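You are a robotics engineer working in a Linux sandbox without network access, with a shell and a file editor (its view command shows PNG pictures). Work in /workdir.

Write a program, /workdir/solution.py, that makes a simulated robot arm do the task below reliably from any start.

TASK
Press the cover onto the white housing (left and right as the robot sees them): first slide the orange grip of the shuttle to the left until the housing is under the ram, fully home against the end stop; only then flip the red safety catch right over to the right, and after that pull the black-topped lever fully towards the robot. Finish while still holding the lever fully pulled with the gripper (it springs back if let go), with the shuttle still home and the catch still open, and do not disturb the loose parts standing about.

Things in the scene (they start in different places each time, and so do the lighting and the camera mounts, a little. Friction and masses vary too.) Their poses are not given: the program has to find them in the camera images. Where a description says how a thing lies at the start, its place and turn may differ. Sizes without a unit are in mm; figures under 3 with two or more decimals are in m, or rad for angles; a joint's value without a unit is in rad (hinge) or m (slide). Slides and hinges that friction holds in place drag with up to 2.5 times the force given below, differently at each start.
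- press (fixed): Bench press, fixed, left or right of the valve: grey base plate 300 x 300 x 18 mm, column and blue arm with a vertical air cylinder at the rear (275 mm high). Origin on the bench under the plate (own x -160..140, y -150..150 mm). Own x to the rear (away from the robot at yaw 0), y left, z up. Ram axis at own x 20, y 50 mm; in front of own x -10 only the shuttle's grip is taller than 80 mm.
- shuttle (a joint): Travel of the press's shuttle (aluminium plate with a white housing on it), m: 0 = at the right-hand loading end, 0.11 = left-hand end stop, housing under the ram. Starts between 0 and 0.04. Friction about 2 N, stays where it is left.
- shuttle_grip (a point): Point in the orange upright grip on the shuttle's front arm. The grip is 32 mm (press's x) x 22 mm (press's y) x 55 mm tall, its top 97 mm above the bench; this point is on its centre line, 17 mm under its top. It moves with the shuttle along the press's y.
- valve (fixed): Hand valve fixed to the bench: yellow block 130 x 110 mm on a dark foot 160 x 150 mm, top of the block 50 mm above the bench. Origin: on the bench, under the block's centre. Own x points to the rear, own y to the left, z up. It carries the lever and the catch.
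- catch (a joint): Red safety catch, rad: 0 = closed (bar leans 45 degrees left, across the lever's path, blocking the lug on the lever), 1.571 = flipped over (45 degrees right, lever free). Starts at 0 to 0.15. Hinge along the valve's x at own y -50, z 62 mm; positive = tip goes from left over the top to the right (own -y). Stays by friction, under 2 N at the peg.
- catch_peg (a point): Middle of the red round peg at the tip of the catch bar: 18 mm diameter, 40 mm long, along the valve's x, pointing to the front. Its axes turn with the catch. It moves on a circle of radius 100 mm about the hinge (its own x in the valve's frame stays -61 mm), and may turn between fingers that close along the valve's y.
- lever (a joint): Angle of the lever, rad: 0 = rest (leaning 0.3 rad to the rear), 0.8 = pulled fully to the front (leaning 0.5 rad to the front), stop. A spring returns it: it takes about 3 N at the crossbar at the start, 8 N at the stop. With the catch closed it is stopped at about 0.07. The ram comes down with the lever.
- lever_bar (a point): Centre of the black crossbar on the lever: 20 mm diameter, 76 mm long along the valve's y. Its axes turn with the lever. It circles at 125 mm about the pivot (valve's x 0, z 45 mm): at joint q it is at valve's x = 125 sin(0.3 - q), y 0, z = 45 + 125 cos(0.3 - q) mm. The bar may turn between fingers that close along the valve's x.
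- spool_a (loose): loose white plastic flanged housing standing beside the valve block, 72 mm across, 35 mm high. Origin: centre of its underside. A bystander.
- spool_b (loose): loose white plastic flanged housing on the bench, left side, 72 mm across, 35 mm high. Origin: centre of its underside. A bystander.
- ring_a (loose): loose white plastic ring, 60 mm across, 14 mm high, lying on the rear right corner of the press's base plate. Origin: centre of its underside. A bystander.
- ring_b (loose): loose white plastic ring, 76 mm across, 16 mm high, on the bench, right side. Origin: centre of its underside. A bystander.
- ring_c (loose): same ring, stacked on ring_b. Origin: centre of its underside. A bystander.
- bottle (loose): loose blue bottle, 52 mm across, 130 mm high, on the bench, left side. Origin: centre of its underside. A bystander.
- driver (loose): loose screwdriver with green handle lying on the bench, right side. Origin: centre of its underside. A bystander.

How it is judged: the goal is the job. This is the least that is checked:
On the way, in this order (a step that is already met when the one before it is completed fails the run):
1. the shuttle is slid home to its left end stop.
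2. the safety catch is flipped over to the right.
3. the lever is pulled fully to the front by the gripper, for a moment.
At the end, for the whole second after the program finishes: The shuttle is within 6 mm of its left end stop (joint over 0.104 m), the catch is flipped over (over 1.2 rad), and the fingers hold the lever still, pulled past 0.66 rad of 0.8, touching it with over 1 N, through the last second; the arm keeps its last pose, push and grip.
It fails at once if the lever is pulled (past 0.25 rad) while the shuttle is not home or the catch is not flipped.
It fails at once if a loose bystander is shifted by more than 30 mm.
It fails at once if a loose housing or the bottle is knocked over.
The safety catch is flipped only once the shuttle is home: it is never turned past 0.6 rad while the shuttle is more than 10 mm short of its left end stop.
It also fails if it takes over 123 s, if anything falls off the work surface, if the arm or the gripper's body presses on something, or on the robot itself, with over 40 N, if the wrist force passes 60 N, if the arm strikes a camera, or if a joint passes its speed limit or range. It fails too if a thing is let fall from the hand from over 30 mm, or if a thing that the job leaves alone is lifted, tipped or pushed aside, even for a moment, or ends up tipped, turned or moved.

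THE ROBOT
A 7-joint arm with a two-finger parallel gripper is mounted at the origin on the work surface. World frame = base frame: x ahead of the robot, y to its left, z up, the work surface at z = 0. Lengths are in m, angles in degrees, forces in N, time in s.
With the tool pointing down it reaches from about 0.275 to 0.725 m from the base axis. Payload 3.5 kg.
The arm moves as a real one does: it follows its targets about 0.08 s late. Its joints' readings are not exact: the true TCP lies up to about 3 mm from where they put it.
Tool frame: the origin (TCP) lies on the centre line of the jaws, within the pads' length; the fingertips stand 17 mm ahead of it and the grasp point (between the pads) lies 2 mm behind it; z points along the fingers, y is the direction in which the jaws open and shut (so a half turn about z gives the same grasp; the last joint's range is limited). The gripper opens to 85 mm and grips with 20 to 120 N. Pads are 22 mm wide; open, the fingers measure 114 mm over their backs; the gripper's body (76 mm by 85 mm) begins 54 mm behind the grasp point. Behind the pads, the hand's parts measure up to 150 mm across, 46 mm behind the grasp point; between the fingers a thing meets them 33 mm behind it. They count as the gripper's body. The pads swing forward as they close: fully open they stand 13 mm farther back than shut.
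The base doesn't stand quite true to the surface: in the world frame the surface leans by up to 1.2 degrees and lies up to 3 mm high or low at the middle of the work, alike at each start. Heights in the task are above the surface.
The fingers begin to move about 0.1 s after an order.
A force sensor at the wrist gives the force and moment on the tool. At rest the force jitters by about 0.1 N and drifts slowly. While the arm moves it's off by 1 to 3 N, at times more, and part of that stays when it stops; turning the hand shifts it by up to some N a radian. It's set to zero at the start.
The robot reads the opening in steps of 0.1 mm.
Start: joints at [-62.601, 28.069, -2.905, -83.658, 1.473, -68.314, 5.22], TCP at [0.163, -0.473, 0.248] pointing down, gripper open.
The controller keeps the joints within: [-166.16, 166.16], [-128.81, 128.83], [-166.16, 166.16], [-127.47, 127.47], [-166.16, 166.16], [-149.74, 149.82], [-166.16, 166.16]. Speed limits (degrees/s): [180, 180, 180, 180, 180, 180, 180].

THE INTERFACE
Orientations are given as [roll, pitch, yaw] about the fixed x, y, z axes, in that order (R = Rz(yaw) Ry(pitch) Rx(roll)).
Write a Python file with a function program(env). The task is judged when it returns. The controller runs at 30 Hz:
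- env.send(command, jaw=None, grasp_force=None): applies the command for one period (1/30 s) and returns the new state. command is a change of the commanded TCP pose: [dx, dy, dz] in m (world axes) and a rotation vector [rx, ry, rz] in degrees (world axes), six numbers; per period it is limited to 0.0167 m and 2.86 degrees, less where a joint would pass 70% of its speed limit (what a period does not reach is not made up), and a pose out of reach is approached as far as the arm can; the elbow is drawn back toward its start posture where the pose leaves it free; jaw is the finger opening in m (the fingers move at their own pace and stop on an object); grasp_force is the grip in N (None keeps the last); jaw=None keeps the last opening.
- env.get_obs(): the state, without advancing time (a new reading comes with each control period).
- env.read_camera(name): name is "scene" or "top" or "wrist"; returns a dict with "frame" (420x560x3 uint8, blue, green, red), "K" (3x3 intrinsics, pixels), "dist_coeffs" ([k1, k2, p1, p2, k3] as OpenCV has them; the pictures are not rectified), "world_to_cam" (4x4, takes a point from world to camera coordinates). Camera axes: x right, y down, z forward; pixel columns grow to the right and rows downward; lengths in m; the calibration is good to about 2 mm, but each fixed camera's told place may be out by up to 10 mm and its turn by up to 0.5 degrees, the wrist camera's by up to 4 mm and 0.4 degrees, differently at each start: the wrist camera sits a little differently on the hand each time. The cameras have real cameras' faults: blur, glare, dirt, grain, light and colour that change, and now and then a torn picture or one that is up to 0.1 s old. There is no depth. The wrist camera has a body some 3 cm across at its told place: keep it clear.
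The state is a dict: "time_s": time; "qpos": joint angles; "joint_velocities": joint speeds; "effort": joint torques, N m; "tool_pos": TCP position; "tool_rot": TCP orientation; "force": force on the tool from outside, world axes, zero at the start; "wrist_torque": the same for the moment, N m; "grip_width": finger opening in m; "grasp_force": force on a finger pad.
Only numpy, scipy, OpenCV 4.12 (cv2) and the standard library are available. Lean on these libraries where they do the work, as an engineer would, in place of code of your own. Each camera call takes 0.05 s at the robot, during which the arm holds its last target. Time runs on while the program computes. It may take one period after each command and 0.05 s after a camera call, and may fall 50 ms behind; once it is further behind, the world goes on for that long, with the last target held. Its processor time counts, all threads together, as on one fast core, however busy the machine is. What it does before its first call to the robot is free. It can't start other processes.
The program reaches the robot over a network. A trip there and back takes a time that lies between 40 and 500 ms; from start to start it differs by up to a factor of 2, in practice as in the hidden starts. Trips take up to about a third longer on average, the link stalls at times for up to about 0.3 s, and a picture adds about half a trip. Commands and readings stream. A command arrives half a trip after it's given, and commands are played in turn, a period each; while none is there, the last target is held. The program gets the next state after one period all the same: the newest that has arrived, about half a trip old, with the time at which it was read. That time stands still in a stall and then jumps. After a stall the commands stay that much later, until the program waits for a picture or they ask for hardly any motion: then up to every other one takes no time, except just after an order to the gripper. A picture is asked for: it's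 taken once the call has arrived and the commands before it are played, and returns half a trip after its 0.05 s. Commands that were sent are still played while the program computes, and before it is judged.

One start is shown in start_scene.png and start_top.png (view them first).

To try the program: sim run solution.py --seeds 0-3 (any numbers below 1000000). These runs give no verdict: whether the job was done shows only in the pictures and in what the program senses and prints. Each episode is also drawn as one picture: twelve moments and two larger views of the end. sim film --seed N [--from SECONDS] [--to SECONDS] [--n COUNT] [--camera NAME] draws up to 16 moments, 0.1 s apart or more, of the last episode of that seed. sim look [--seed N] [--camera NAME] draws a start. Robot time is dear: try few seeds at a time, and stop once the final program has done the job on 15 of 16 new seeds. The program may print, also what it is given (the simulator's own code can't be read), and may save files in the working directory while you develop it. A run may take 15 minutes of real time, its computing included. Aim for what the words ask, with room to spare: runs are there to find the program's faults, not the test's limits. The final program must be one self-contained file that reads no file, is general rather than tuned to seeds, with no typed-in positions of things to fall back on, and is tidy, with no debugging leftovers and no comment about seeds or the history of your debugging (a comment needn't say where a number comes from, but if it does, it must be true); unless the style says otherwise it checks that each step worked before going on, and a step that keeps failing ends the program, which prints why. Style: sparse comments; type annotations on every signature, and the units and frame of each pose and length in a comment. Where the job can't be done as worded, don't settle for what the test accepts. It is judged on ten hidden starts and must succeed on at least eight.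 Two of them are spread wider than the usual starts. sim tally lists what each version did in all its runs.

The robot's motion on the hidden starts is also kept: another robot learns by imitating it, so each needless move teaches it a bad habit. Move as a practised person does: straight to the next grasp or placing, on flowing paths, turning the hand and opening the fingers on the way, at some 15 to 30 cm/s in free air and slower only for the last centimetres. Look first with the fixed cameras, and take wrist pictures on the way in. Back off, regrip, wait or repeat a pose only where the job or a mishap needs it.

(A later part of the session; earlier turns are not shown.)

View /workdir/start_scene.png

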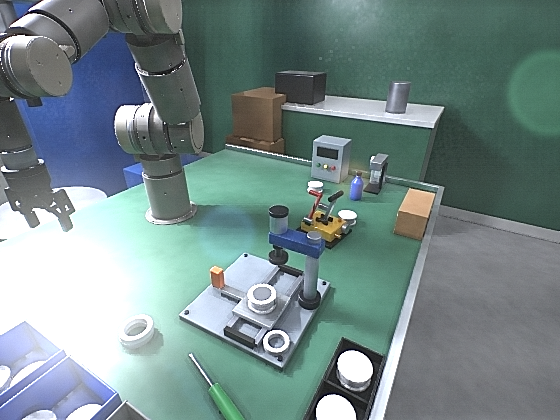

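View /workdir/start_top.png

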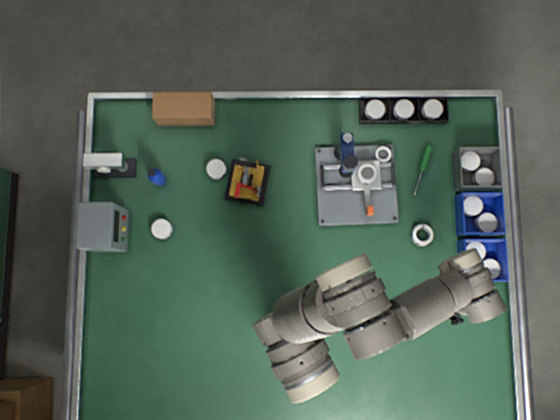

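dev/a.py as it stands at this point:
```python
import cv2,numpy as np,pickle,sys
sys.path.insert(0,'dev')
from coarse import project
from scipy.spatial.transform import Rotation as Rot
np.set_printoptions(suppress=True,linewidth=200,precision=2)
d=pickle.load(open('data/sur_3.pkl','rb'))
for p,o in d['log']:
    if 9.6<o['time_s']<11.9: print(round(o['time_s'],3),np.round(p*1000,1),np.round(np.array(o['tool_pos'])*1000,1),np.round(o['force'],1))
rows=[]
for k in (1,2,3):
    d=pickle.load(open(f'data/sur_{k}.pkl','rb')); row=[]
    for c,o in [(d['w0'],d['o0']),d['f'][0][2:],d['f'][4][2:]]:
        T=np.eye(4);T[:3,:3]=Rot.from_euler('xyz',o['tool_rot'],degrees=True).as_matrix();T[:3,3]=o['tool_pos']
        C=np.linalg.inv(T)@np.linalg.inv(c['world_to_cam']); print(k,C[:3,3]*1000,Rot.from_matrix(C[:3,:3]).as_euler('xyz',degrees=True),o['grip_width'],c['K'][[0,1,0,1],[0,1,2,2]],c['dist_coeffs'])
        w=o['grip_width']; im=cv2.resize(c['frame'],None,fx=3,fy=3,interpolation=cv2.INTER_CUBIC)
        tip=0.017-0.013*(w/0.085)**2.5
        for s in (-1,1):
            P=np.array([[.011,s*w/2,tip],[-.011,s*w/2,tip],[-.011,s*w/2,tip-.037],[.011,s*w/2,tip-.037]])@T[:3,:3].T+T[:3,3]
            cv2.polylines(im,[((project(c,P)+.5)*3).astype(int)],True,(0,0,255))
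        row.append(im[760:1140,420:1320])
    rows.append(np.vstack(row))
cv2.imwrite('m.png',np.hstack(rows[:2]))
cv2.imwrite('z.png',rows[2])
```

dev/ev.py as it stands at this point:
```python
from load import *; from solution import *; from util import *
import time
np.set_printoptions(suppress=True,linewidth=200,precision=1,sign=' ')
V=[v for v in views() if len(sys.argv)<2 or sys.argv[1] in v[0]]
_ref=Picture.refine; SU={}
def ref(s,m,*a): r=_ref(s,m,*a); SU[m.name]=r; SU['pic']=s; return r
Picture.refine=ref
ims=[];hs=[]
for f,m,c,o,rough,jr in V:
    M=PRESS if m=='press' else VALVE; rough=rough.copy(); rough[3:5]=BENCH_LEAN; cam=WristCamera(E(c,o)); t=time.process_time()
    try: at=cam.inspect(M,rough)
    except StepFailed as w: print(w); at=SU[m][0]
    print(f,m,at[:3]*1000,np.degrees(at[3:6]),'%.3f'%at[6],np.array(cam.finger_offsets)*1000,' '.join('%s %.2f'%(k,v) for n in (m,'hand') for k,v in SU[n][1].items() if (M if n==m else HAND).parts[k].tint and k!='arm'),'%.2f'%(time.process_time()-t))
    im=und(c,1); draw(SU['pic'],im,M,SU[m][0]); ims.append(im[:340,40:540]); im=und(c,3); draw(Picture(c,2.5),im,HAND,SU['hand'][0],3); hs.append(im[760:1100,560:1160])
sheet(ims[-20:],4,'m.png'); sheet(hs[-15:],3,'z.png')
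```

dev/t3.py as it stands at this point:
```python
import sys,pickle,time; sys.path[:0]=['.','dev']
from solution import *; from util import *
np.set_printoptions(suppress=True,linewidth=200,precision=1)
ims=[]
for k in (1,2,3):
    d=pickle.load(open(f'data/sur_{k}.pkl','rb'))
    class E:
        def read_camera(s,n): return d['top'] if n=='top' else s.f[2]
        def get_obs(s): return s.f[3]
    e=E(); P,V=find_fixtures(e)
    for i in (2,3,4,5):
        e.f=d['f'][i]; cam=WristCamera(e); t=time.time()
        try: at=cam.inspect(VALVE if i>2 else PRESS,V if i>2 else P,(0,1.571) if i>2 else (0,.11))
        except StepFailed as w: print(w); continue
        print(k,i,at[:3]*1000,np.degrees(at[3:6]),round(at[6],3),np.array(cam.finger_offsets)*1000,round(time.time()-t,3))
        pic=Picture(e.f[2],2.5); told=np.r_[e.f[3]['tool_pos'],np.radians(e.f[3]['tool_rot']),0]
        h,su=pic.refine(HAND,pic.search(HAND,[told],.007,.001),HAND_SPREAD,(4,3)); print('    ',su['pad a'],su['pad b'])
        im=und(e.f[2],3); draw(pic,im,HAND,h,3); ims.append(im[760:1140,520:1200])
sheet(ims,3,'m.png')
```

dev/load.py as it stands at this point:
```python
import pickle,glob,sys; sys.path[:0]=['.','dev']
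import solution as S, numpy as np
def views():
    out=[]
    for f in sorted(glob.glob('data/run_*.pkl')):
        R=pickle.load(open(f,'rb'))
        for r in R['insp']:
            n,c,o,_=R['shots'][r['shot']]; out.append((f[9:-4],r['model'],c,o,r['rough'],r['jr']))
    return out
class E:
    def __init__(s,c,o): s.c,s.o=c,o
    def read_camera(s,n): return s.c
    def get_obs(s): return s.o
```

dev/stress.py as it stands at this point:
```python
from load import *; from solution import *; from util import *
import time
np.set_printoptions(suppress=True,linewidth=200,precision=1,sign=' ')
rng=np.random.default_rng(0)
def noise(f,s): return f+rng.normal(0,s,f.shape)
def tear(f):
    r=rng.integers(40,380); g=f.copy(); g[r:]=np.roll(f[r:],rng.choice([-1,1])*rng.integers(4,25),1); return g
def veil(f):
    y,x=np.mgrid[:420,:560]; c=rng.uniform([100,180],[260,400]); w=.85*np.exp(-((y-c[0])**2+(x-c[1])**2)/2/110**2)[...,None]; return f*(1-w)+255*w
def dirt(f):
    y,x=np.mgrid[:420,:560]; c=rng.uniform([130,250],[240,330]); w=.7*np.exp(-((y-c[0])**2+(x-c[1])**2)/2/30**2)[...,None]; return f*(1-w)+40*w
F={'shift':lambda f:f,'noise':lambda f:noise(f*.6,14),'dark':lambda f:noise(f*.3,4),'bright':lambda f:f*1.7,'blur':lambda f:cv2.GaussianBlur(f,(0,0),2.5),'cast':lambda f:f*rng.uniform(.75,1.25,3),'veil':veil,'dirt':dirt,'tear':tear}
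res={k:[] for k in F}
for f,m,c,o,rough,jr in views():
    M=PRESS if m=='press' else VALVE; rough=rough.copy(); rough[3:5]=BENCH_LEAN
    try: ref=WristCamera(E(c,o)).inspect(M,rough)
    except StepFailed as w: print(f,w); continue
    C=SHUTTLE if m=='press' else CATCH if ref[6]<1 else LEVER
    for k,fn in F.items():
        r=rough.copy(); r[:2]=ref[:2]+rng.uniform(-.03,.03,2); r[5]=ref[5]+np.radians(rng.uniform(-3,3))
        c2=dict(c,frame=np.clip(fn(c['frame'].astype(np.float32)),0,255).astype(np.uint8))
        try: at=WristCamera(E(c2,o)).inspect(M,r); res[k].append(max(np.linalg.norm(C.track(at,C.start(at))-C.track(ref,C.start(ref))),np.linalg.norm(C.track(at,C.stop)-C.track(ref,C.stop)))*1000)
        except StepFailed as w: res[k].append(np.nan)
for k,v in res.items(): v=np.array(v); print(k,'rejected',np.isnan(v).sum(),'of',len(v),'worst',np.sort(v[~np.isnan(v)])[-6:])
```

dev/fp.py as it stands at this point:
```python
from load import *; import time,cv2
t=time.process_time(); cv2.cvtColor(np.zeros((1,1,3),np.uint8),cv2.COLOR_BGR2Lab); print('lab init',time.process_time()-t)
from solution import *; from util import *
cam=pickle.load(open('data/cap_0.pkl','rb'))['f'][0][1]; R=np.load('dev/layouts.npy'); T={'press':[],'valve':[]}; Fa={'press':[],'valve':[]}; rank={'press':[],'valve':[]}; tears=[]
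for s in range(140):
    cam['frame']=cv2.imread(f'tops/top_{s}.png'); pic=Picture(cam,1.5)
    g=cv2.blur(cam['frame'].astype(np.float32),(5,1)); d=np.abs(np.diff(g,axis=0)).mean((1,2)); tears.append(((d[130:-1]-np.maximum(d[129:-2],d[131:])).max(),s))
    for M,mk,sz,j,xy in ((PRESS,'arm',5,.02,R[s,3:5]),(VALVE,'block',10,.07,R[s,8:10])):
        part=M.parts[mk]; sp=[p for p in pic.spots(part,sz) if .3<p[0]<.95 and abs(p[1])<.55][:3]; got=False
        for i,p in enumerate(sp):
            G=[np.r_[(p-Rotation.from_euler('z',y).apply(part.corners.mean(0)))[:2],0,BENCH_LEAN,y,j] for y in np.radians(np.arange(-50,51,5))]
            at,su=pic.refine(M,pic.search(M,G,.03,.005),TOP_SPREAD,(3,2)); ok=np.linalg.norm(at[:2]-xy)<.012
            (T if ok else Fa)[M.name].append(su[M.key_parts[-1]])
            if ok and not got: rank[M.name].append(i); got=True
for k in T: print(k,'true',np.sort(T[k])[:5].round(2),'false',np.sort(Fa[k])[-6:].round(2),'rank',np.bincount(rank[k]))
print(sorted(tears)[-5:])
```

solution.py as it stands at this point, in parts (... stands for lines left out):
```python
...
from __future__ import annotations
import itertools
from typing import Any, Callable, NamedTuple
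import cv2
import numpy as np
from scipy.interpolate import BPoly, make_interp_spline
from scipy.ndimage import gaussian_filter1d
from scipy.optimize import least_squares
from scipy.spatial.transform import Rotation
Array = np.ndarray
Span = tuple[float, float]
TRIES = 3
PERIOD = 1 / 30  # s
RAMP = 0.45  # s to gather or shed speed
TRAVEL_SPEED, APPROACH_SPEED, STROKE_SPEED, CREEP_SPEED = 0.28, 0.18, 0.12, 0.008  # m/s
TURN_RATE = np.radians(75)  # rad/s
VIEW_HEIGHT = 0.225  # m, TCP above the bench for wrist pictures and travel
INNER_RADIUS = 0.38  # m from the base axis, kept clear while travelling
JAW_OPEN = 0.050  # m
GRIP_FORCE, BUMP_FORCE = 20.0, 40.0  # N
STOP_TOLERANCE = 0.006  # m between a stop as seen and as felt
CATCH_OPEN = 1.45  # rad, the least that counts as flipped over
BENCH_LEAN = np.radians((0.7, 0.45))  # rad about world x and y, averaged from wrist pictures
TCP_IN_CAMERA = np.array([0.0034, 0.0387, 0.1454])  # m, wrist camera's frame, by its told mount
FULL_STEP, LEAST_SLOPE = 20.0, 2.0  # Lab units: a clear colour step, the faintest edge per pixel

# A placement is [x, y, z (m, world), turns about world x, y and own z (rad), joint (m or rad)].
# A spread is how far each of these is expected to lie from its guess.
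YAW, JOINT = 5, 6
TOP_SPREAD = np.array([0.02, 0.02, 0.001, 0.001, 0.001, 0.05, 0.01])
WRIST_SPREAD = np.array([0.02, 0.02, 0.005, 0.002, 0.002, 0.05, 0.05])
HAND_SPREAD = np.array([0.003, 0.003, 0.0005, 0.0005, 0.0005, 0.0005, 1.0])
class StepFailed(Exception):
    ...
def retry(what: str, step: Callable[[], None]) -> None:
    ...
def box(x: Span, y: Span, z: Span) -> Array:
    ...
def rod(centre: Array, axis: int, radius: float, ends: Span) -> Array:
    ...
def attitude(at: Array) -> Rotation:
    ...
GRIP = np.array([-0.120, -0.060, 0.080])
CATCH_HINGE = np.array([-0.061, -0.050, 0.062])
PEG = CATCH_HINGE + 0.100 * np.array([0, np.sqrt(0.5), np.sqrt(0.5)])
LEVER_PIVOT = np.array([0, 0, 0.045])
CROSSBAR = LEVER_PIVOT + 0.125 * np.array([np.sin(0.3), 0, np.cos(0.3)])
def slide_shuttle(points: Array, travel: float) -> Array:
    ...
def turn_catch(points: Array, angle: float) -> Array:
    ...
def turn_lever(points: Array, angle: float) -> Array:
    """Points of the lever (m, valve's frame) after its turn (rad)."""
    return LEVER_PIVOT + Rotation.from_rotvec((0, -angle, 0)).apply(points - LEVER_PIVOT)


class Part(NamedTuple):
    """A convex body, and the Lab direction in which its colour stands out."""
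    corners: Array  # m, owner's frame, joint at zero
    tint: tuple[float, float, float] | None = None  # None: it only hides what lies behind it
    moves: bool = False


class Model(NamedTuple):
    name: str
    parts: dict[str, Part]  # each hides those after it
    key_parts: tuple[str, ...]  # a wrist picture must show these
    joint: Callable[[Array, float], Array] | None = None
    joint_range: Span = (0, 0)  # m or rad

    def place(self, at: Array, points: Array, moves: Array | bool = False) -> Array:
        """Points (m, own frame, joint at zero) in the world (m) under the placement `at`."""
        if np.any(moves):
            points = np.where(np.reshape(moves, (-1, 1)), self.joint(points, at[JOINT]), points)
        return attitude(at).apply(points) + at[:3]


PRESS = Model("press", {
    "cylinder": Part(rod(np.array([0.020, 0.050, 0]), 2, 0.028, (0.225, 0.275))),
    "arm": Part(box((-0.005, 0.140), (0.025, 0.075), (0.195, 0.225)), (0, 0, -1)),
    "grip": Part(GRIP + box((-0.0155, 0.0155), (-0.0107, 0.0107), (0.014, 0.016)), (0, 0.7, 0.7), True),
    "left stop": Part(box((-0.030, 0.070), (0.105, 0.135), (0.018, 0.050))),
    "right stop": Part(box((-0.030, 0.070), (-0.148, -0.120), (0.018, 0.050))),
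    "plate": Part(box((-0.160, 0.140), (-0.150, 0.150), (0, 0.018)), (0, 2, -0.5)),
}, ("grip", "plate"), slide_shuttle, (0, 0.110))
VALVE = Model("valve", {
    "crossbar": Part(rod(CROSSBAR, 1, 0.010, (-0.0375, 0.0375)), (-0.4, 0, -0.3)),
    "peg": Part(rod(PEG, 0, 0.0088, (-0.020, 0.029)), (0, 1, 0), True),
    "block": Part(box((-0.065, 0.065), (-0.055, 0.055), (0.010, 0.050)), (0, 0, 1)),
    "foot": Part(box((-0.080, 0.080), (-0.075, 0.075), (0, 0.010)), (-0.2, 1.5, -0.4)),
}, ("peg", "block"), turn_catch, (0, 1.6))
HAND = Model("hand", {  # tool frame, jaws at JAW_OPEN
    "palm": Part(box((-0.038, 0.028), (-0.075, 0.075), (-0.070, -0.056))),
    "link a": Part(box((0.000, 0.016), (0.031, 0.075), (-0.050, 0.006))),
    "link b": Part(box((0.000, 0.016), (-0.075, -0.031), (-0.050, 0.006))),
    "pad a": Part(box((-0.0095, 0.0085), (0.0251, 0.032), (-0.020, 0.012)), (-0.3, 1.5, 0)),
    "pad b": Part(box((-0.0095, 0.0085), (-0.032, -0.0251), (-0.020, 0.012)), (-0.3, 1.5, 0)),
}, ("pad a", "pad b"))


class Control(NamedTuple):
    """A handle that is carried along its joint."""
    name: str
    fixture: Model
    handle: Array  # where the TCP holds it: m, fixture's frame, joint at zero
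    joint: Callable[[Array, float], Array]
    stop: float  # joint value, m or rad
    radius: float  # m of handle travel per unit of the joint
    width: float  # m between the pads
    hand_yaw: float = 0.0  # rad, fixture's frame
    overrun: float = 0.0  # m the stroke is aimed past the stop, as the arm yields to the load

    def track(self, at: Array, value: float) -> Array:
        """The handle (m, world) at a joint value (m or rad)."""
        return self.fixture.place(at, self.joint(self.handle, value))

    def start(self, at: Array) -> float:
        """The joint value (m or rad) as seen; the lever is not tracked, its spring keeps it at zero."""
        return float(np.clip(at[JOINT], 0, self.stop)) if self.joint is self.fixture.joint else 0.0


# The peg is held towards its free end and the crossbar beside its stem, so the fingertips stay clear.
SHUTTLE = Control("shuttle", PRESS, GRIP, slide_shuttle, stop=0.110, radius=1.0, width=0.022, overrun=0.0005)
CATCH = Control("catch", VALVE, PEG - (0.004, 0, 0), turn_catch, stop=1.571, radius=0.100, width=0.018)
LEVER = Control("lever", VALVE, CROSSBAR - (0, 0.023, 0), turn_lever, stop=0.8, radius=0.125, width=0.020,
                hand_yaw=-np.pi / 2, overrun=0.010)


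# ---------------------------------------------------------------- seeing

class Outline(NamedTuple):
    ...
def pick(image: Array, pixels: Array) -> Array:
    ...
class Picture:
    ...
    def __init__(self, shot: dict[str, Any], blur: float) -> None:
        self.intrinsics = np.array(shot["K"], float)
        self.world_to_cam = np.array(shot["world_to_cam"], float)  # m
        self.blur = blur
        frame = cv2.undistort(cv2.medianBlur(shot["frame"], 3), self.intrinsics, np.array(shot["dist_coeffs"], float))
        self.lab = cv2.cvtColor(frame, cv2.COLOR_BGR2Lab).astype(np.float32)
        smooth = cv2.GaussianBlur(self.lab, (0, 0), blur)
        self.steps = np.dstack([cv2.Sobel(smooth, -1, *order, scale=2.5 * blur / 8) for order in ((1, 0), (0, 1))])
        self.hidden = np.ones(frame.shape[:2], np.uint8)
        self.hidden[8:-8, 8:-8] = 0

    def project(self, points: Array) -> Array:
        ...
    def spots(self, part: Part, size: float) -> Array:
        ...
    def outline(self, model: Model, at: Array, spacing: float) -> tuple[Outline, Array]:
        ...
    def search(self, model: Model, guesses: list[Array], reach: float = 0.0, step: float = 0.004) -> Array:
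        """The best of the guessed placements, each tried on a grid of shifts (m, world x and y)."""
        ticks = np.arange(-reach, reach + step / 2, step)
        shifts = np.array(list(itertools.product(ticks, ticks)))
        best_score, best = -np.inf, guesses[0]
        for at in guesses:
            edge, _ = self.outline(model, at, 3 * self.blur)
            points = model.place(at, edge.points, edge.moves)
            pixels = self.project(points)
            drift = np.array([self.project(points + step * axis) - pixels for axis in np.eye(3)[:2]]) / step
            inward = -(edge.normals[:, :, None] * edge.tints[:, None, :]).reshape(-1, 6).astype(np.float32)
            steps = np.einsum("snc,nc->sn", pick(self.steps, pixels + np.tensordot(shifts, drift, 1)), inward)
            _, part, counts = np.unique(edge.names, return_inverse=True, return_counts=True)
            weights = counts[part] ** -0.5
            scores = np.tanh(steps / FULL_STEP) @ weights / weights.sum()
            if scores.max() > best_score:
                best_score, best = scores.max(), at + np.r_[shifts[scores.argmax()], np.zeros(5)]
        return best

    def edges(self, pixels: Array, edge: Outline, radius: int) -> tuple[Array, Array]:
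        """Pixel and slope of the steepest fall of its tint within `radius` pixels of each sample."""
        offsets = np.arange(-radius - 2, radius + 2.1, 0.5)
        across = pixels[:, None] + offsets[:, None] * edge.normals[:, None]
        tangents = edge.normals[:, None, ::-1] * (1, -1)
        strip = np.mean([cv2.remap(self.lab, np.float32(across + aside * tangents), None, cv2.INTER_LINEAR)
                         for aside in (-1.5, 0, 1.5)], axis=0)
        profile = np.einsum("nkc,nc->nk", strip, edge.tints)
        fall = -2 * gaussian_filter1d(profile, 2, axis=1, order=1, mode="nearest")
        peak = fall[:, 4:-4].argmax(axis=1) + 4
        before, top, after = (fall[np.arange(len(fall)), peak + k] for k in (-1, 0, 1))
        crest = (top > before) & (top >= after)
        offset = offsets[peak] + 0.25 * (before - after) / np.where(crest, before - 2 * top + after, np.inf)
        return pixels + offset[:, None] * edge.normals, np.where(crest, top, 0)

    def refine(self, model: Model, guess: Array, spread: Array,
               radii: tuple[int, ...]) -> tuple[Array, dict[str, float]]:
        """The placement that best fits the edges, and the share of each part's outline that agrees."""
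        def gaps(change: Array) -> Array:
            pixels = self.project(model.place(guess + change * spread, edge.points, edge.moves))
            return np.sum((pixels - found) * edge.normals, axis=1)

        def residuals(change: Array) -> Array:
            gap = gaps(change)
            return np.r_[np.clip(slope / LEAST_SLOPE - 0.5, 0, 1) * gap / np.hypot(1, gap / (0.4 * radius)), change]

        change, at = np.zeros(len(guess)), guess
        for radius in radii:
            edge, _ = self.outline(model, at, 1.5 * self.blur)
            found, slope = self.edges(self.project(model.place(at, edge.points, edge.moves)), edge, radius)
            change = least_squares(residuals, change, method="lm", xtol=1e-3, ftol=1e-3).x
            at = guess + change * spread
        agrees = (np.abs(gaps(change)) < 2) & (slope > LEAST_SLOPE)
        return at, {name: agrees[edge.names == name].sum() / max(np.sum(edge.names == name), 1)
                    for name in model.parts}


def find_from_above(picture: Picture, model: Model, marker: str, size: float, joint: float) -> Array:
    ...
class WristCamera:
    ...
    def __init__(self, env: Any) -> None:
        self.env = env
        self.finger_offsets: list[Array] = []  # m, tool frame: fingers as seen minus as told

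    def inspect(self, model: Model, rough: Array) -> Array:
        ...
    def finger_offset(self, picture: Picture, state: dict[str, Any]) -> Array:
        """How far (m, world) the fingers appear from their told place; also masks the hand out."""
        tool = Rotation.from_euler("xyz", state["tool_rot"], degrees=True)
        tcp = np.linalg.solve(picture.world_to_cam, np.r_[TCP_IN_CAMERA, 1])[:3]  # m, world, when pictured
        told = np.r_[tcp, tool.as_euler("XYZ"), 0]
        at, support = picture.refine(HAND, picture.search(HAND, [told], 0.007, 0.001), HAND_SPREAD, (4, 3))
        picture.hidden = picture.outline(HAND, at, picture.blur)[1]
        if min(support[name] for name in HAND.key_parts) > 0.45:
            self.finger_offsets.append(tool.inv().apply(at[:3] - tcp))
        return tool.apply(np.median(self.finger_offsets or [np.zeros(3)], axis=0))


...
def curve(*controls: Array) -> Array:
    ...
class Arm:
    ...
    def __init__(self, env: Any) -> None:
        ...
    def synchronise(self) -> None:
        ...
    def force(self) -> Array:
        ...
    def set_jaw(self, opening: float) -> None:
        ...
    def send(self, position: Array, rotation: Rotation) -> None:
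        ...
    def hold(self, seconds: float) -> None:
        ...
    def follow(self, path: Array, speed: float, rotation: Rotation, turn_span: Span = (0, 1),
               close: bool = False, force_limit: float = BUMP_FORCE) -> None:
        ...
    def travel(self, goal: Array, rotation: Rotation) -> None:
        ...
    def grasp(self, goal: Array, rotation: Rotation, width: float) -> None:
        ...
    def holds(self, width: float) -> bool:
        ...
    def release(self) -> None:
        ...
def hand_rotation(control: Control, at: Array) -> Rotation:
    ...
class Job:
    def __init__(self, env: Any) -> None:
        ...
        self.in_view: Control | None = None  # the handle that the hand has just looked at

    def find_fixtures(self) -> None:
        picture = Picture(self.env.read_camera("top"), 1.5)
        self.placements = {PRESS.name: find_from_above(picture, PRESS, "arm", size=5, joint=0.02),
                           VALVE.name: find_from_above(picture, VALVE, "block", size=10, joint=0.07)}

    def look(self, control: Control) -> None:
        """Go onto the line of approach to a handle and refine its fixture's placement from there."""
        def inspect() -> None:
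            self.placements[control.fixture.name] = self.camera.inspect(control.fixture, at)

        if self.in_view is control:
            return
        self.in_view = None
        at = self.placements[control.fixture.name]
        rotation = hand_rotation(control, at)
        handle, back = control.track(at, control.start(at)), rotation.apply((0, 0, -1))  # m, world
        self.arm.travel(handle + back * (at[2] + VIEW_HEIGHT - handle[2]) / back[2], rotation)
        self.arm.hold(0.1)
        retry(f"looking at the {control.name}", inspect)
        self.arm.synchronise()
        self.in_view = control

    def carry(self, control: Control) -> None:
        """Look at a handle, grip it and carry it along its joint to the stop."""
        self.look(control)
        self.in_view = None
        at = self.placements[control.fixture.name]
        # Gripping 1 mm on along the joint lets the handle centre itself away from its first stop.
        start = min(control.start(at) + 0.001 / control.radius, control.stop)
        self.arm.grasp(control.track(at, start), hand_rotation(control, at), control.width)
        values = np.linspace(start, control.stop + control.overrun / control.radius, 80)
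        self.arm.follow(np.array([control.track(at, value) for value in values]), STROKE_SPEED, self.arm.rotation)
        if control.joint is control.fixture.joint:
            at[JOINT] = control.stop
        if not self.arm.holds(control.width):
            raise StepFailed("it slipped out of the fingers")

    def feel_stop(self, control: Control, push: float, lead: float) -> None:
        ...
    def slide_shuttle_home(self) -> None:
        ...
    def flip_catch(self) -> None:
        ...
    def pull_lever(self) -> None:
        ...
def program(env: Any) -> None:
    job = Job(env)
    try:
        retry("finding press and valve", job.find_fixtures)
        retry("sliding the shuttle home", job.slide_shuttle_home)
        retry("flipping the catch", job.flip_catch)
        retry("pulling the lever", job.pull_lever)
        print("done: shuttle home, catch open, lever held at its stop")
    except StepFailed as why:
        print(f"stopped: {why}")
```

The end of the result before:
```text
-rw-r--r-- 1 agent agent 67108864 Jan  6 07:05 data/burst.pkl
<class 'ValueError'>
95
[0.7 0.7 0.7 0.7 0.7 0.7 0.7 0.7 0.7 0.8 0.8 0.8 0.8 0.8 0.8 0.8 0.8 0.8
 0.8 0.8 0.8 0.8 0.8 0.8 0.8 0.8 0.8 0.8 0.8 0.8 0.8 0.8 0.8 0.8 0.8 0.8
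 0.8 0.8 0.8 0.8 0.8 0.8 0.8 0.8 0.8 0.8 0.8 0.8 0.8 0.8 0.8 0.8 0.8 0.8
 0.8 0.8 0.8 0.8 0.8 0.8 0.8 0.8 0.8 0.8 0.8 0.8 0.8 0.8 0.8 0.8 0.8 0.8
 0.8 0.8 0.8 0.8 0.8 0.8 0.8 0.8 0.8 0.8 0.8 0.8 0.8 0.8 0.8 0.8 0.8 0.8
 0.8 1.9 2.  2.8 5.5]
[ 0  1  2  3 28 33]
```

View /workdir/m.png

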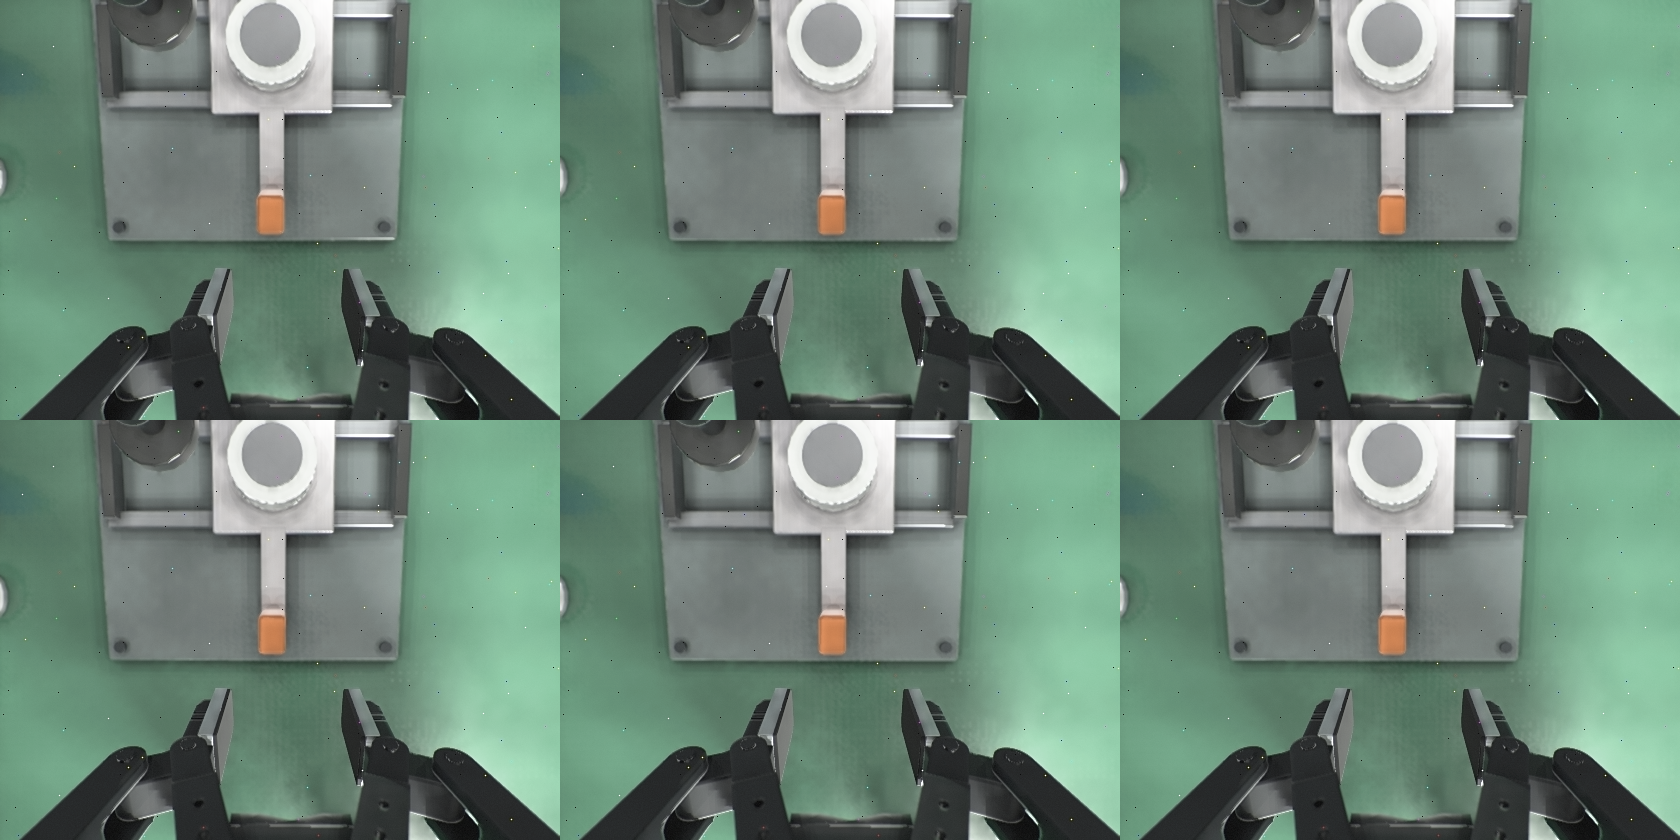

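```bash
cd /workdir; python3 - <<'E'
s=open('solution.py').read()
def rep(a,b):
    global s
    assert s.count(a)==1,a
    s=s.replace(a,b)
rep("FULL_STEP, LEAST_SLOPE = 20.0, 2.0  # Lab units: a clear colour step, the faintest edge per pixel",
    "MOUNT_ERROR = 0.007  # m, the most that the fingers can plausibly be from their told place\nFULL_STEP = 20.0  # Lab units, a clear colour step")
rep('''        self.hidden = np.ones(''','''        fine = cv2.GaussianBlur(self.lab, (0, 0), 1.0)[::4]
        self.grain = np.maximum(np.median(np.abs(fine[:, 2:] - fine[:, :-2]), axis=(0, 1)), 0.25)  # Lab units
        self.hidden = np.ones(''')
rep('"""Pixel and slope of the steepest fall of its tint within `radius` pixels of each sample."""',
    '"""The steepest fall of its tint within `radius` pixels of each sample: pixel, slope over grain."""')
rep('''        return pixels + offset[:, None] * edge.normals, np.where(crest, top, 0)''',
    '''        grain = np.linalg.norm(edge.tints * self.grain, axis=1)
        return pixels + offset[:, None] * edge.normals, np.where(crest, top / grain, 0)''')
rep("np.clip(slope / LEAST_SLOPE - 0.5, 0, 1)","np.clip(slope / 3 - 0.4, 0, 1)")
rep("(slope > LEAST_SLOPE)","(slope > 2)")
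rep('''        if min(support[name] for name in HAND.key_parts) > 0.45:''','''        if min(support[name] for name in HAND.key_parts) > 0.45 and np.linalg.norm(at[:3] - tcp) < MOUNT_ERROR:''')
a=s.index('    def look(self'); b=s.index('    def carry(self')
s=s[:a]+'''    def look(self, control: Control) -> None:
        """Refine a fixture's placement from the line of approach to its handle, higher up if that fails."""
        rough = self.placements[control.fixture.name]
        rotation = hand_rotation(control, rough)
        handle, back = control.track(rough, control.start(rough)), rotation.apply((0, 0, -1))  # m, world
        heights = itertools.count(rough[2] + VIEW_HEIGHT, 0.02)  # m, world

        def inspect() -> None:
            self.arm.travel(handle + back * (next(heights) - handle[2]) / back[2], rotation)
            self.arm.hold(0.1)
            fine = self.camera.inspect(control.fixture, rough)
            self.arm.synchronise()
            # Both fixtures share the top camera's error, so one's correction serves the other.
            shift = np.r_[(fine - rough)[:2], np.zeros(5)]
            self.placements = {name: at + shift for name, at in self.placements.items()}
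            self.placements[control.fixture.name], self.in_view = fine, control

        if self.in_view is not control:
            self.in_view = None
            retry(f"looking at the {control.name}", inspect)

'''+s[b:]
rep('''    overrun: float = 0.0  # m the stroke is aimed past the stop, as the arm yields to the load
''','''    overrun: float = 0.0  # m the stroke is aimed past the stop, as the arm yields to the load
    lift: float = 0.0  # m added early in the stroke, as the arm lags when it turns from falling to rising
''')
rep("stop=1.571, radius=0.100, width=0.018)","stop=1.571, radius=0.100, width=0.018, lift=0.0015)")
rep('''        values = np.linspace(start, control.stop + control.overrun / control.radius, 80)
        self.arm.follow(np.array([control.track(at, value) for value in values]), STROKE_SPEED, self.arm.rotation)
''','''        self.arm.follow(control.stroke(at, start), STROKE_SPEED, self.arm.rotation)
''')
rep('''    def start(self, at''','''    def stroke(self, at: Array, start: float) -> Array:
        """The TCP's path (m, world) from a joint value (m or rad) to the stop."""
        values = np.linspace(start, self.stop + self.overrun / self.radius, 80)
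        lifted = np.interp(np.linspace(0, 1, len(values)), (0, 0.06, 0.25, 0.55), (0, 1, 1, 0))
        return np.array([self.track(at, value) for value in values]) + np.outer(lifted, (0, 0, self.lift))

    def start(self, at''')
rep('''    job = Job(env)
''','''    cv2.cvtColor(np.zeros((1, 1, 3), np.uint8), cv2.COLOR_BGR2Lab)  # builds its tables before the clock starts
    job = Job(env)
''')
rep("GRIP_FORCE, BUMP_FORCE = 20.0, 40.0","GRIP_FORCE, BUMP_FORCE = 20.0, 45.0")
open('solution.py','w').write(s)
E
sed -i "s/except StepFailed as w: res\[k\].append(np.nan)/except StepFailed as w: res[k].append(np.nan); print(k,f,C.name,w,((r-ref)[:2]*1000))/" dev/stress.py; python3 dev/stress.py; python3 dev/fp.py;  python3 dev/ev.py | cut -c1-200
```

```text
noise a_28499 shuttle the wrist camera does not show the press's plate [-29.   18.8]
tear a_28499 lever the wrist camera does not show the valve's peg [-23.8  20.1]
dark a_28499 lever the wrist camera does not show the valve's peg [-0.3 17.2]
noise b_40442 shuttle the wrist camera does not show the press's plate [ 19.3 -26. ]
bright b_40442 shuttle the wrist camera does not show the press's grip [ 20.1  19.1]
bright b_40442 catch the wrist camera does not show the valve's peg [-22.5 -10.7]
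tear b_40442 catch the wrist camera does not show the valve's block [-20.3   2.7]
bright b_40442 lever the wrist camera does not show the valve's peg [-14.5  -7.4]
tear b_40442 lever the wrist camera does not show the valve's block [12.8 -9.1]
noise b_87274 shuttle the wrist camera does not show the press's plate [-10.2  -1. ]
dark b_87274 shuttle the wrist camera does not show the press's plate [ -6.4 -29.8]
noise b_97044 shuttle the wrist camera does not show the press's plate [25.9 -2.9]
bright b_97044 lever the wrist camera does not show the valve's block [-22.1 -15.3]
noise c_26386 shuttle the wrist camera does not show the press's plate [  8.1 -25.4]
dark c_26386 shuttle the wrist camera does not show the press's plate [ 22.9 -14.7]
noise c_26386 lever the wrist camera does not show the valve's block [19.4 -8.8]
noise c_59050 shuttle the wrist camera does not show the press's plate [  7.3  17.6]
noise c_80905 shuttle the wrist camera does not show the press's plate [-12.8 -12.8]
tear c_80905 lever the wrist camera does not show the valve's block [-20.5  28.3]
noise c_98082 shuttle the wrist camera does not show the press's plate [  6.3 -13.8]
shift c_98082 lever the wrist camera does not show the valve's peg [ 13.5 -14.5]
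cast c_98082 lever the wrist camera does not show the valve's peg [-18.8  24.8]
dirt c_98082 lever the wrist camera does not show the valve's peg [-27.7  18.3]
shift rejected 1 of 26 worst [ 0.1  0.1  0.2  0.3  0.5  1.1]
noise rejected 9 of 26 worst [ 2.9  3.4  3.4  4.   4.3  4.7]
dark rejected 3 of 26 worst [ 2.4  2.4  2.5  2.8  2.9  3.2]
bright rejected 4 of 26 worst [ 3.1  3.3  3.6  3.7  4.2  5.1]
blur rejected 0 of 26 worst [ 1.9  2.   2.2  2.3  2.5  3.2]
cast rejected 1 of 26 worst [ 0.9  0.9  1.1  1.2  1.2  2.7]
veil rejected 0 of 26 worst [ 1.   1.8  1.9  2.5  3.4  9.1]
dirt rejected 1 of 26 worst [ 0.1  0.1  0.2  0.2  0.3  1.1]
tear rejected 4 of 26 worst [  9.4  12.3  15.5  16.4  17.5  20.2]
lab init 0.10522839299999998
press true [0.38 0.62 0.7  0.72 0.72] false [0.36 0.37 0.42 0.42 0.42 0.49] rank [  0 138   1]
valve true [0.85 0.88 0.89 0.89 0.89] false [0.65 0.65 0.65 0.65 0.68 0.7 ] rank [117  21   2]
[(np.float32(4.768691), 69), (np.float32(5.109047), 134), (np.float32(5.418453), 31), (np.float32(5.883571), 65), (np.float32(7.749525), 9)]
a_28499 press [ 582.9 -242.8   -5.5] [  0.7   0.3  12.3] 0.027 [[ 0.3 -2.   0.6]] grip 0.97 plate 1.00 pad a 1.00 pad b 1.00 0.25
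a_28499 valve [ 574.9  161.5    2.4] [ 0.8  0.5 -5.7] 0.142 [[ 0.3 -2.   0.5]] crossbar 0.89 peg 0.82 block 0.93 foot 0.81 pad a 1.00 pad b 1.00 0.15
a_28499 valve [ 575.7  161.9    2.1] [ 0.7  0.4 -5.7] 1.600 [[ 0.1 -1.9  0.9]] crossbar 0.97 peg 0.92 block 0.91 foot 0.80 pad a 1.00 pad b 0.90 0.15
a_28499 valve [ 575.9  162.1    1.9] [ 0.6  0.4 -5.8] 1.601 [[ 0.1 -2.   0.8]] crossbar 0.97 peg 0.94 block 0.90 foot 0.85 pad a 1.00 pad b 0.90 0.15
a_28499 valve [ 575.8  162.4    2. ] [ 0.7  0.4 -5.7] 1.602 [[ 0.2 -2.   0.7]] crossbar 0.94 peg 0.94 block 0.87 foot 0.75 pad a 1.00 pad b 0.90 0.15
b_40442 press [ 544.5  295.8    4.4] [ 0.7  0.3 -4. ] 0.001 [[-1.   2.   0.3]] grip 0.97 plate 1.00 pad a 1.00 pad b 0.91 0.13
b_40442 valve [541.1 -96.8  -0.7] [  0.9   0.3 -13.5] 0.138 [[-0.5  1.9  0.2]] crossbar 0.69 peg 0.83 block 0.92 foot 0.82 pad a 1.00 pad b 0.90 0.17
b_40442 valve [542.8 -98.   -1.5] [  0.5   0.2 -13.2] 1.593 [[-0.3  1.8 -0. ]] crossbar 0.89 peg 0.93 block 0.95 foot 0.80 pad a 1.00 pad b 0.71 0.16
b_87274 press [525.9 -79.4  -4. ] [  0.7   0.3  15.7] 0.039 [[-2.5  1.3  0.4]] grip 0.97 plate 0.94 pad a 0.78 pad b 0.95 0.13
b_87274 valve [ 459.4  331.4    3.1] [ 0.7  0.4 -0.3] 0.039 [[-0.7  1.4  0.7]] crossbar 0.98 peg 0.96 block 0.94 foot 0.99 pad a 0.86 pad b 1.00 0.15
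b_87274 valve [ 460.2  333.8    3. ] [ 0.6  0.4 -0.1] 1.599 [[-0.7  1.4  0.8]] crossbar 0.97 peg 0.79 block 0.82 foot 0.94 pad a 0.91 pad b 1.00 0.16
b_97044 press [ 644.8 -198.    -5.3] [ 0.7  0.4  3.2] 0.005 [[ 0.   2.5  0.9]] grip 1.00 plate 1.00 pad a 0.95 pad b 0.90 0.14
b_97044 valve [ 650.   209.     1.5] [ 0.8  0.3 -0.6] 0.109 [[ 0.3  2.5  0.9]] crossbar 0.96 peg 0.89 block 0.91 foot 0.88 pad a 1.00 pad b 1.00 0.15
b_97044 valve [651.2 211.3  -0.1] [ 0.6  0.4 -0.5] 1.610 [[ 0.7  2.6  0.3]] crossbar 0.97 peg 0.83 block 0.80 foot 0.96 pad a 0.65 pad b 1.00 0.14
c_26386 press [ 534.4  182.     1.5] [ 0.7  0.3  9.1] 0.015 [[ 1.6  0.8  0.4]] grip 1.00 plate 1.00 pad a 0.81 pad b 0.80 0.13
c_26386 valve [ 491.2 -169.    -2.9] [ 0.7  0.4 -6.1] 0.059 [[ 2.9  0.8  0.7]] crossbar 0.98 peg 0.94 block 0.92 foot 0.96 pad a 1.00 pad b 0.95 0.15
c_26386 valve [ 492.  -166.7   -5.1] [ 0.6  0.5 -5.9] 1.599 [[ 3.3  0.8  0.3]] crossbar 0.97 peg 0.74 block 0.68 foot 0.88 pad a 1.00 pad b 1.00 0.16
c_59050 press [ 542.1  138.     0.7] [  0.7   0.3 -10. ] 0.038 [[-0.8 -0.3  0.2]] grip 0.97 plate 1.00 pad a 1.00 pad b 0.86 0.14
c_59050 valve [ 571.3 -287.    -4.6] [ 0.6  0.3 -7.9] 0.021 [[-0.4 -0.3  0.2]] crossbar 0.84 peg 0.94 block 0.92 foot 1.00 pad a 1.00 pad b 1.00 0.20
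c_59050 valve [ 570.7 -285.5   -3.8] [ 0.6  0.4 -7.9] 1.590 [[-0.4 -0.3  0.3]] crossbar 0.85 peg 0.90 block 0.84 foot 0.95 pad a 1.00 pad b 1.00 0.14
c_80905 press [ 508.3 -171.5   -2. ] [ 0.7  0.3  4.7] 0.004 [[ 3.1  1.4  0.2]] grip 0.94 plate 1.00 pad a 1.00 pad b 1.00 0.14
c_80905 valve [ 450.8  181.4    3.3] [ 0.7  0.3  6.3] 0.105 [[ 3.1  1.4  0.2]] crossbar 0.94 peg 0.94 block 0.95 foot 0.84 pad a 0.95 pad b 1.00 0.14
c_80905 valve [ 449.6  180.3    1.5] [ 0.6  0.6  6.7] 1.572 [[ 3.3  1.5 -0.1]] crossbar 0.86 peg 0.80 block 0.85 foot 0.75 pad a 1.00 pad b 0.65 0.15
c_98082 press [ 560.8  145.6    1.2] [  0.7   0.3  11. ] 0.009 [[ 0.3 -1.8  0.6]] grip 0.97 plate 0.99 pad a 1.00 pad b 1.00 0.12
c_98082 valve [ 643.5 -237.5   -4.5] [  0.9   0.4  22.1] 0.083 [[ 0.2 -1.8  0.7]] crossbar 0.71 peg 0.87 block 0.91 foot 0.78 pad a 1.00 pad b 1.00 0.14
c_98082 valve [ 644.5 -238.    -6. ] [  0.7   0.4  22.3] 1.583 [[-0.  -1.8  1.1]] crossbar 0.86 peg 0.82 block 0.81 foot 0.92 pad a 1.00 pad b 1.00 0.14
```

```bash
cd /workdir; python3 - <<'E'
s=open('solution.py').read()
def rep(a,b):
    global s
    assert s.count(a)==1,a
    s=s.replace(a,b)
rep("grain = np.linalg.norm(edge.tints * self.grain, axis=1)","grain = np.minimum(np.linalg.norm(edge.tints * self.grain, axis=1), 1.0)")
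rep("np.clip(slope / 3 - 0.4, 0, 1)","np.clip(slope / 2 - 0.5, 0, 1)")
rep('''            weights = counts[part] ** -0.5
            scores = np.tanh(steps / FULL_STEP) @ weights / weights.sum()
''','''            scores = np.tanh(steps / FULL_STEP) @ counts[part] ** -0.5
''')
rep('''as seen minus as told
''','''as seen minus as told
        self.doubted = False
''')
a=s.index("        if min(support[name] for name in HAND"); b=s.index("        return tool.apply(np.median")
s=s[:a]+'''        offset = tool.inv().apply(at[:3] - tcp)
        plausible = (min(support[name] for name in HAND.key_parts) > 0.45 and np.linalg.norm(offset) < MOUNT_ERROR
                     and all(abs(offset[1] - earlier[1]) < 0.0015 for earlier in self.finger_offsets[-1:]))
        self.doubted = not plausible and not self.doubted
        if self.doubted:  # perhaps a torn picture; a second one like it is used without its fingers
            raise StepFailed("the fingers are not seen where they should be")
        if plausible:
            self.finger_offsets.append(offset)
'''+s[b:]
open('solution.py','w').write(s)
E
python3 dev/stress.py; python3 dev/fp.py; python3 dev/t3.py >/dev/null 2>&1; cat > dev/t4.py <<'E'
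from load import *; from solution import *
cam=pickle.load(open('data/cap_0.pkl','rb'))['f'][0][1]; R=np.load('dev/layouts.npy'); e=[]
for s in range(140):
    cam['frame']=cv2.imread(f'tops/top_{s}.png'); pic=Picture(cam,1.5)
    P=find_from_above(pic,PRESS,'arm',5,.02); V=find_from_above(pic,VALVE,'block',10,.07)
    e.append(np.r_[(P[:2]-R[s,3:5])*1000,np.degrees(P[5])-R[s,5],(V[:2]-R[s,8:10])*1000,np.degrees(V[5])-R[s,10]])
print(np.abs(e).max(0).round(1))
E
python3 dev/t4.py
```

```text
tear a_28499 lever the fingers are not seen where they should be [-23.8  20.1]
tear a_28499 lever the fingers are not seen where they should be [-18.   10.6]
bright b_40442 shuttle the wrist camera does not show the press's grip [ 20.1  19.1]
bright b_40442 catch the wrist camera does not show the valve's peg [-22.5 -10.7]
tear b_40442 catch the fingers are not seen where they should be [-20.3   2.7]
bright b_40442 lever the wrist camera does not show the valve's block [-14.5  -7.4]
tear b_40442 lever the wrist camera does not show the valve's block [12.8 -9.1]
dark b_87274 shuttle the wrist camera does not show the press's plate [ -6.4 -29.8]
tear b_87274 shuttle the fingers are not seen where they should be [ 26.7  12.5]
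tear b_87274 catch the fingers are not seen where they should be [-28.1  25.1]
dark b_87274 lever the fingers are not seen where they should be [ 25.6  27.2]
bright b_87274 lever the fingers are not seen where they should be [ 21.3   7.3]
bright b_97044 lever the wrist camera does not show the valve's block [-22.1 -15.3]
dark c_26386 shuttle the wrist camera does not show the press's plate [ 22.9 -14.7]
tear c_26386 shuttle the fingers are not seen where they should be [ 20.4  27. ]
tear c_26386 catch the fingers are not seen where they should be [-20.8   5.9]
dark c_59050 shuttle the fingers are not seen where they should be [ 10.    8.5]
tear c_59050 catch the fingers are not seen where they should be [-15.1  27.6]
tear c_80905 shuttle the fingers are not seen where they should be [-23.   20.8]
tear c_80905 lever the fingers are not seen where they should be [-20.5  28.3]
tear c_98082 lever the fingers are not seen where they should be [-1.7 -7.3]
shift rejected 0 of 26 worst [ 0.1  0.1  0.1  0.2  1.2  2.2]
noise rejected 0 of 26 worst [ 3.2  3.2  3.5  3.5  7.   7.1]
dark rejected 4 of 26 worst [ 2.1  2.1  2.4  2.5  2.6  2.8]
bright rejected 5 of 26 worst [ 3.1  3.3  3.6  3.7  4.3  5.1]
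blur rejected 0 of 26 worst [ 1.6  1.7  1.9  2.   2.1  2.5]
cast rejected 0 of 26 worst [ 0.6  0.9  0.9  1.2  1.2  2.7]
veil rejected 0 of 26 worst [ 0.9  1.   1.6  1.8  1.8  2.4]
dirt rejected 0 of 26 worst [ 0.2  0.2  0.3  0.5  0.5  1.6]
tear rejected 12 of 26 worst [ 0.5  1.9  2.7  3.7  5.6  9.3]
lab init 0.10542912100000001
press true [0.86 0.88 0.88 0.89 0.89] false [0.51 0.51 0.51 0.55 0.58 0.63] rank [  0 138   1]
valve true [0.85 0.88 0.89 0.89 0.89] false [0.65 0.67 0.67 0.7  0.7  0.72] rank [117  21   2]
[(np.float32(4.768691), 69), (np.float32(5.109047), 134), (np.float32(5.418453), 31), (np.float32(5.883571), 65), (np.float32(7.749525), 9)]
Traceback (most recent call last):
  File "/workdir/dev/t4.py", line 5, in <module>
    P=find_from_above(pic,PRESS,'arm',5,.02); V=find_from_above(pic,VALVE,'block',10,.07)
  File "/workdir/solution.py", line 321, in find_from_above
    raise StepFailed(f"the top camera does not show the {model.name}")
solution.StepFailed: the top camera does not show the press
```

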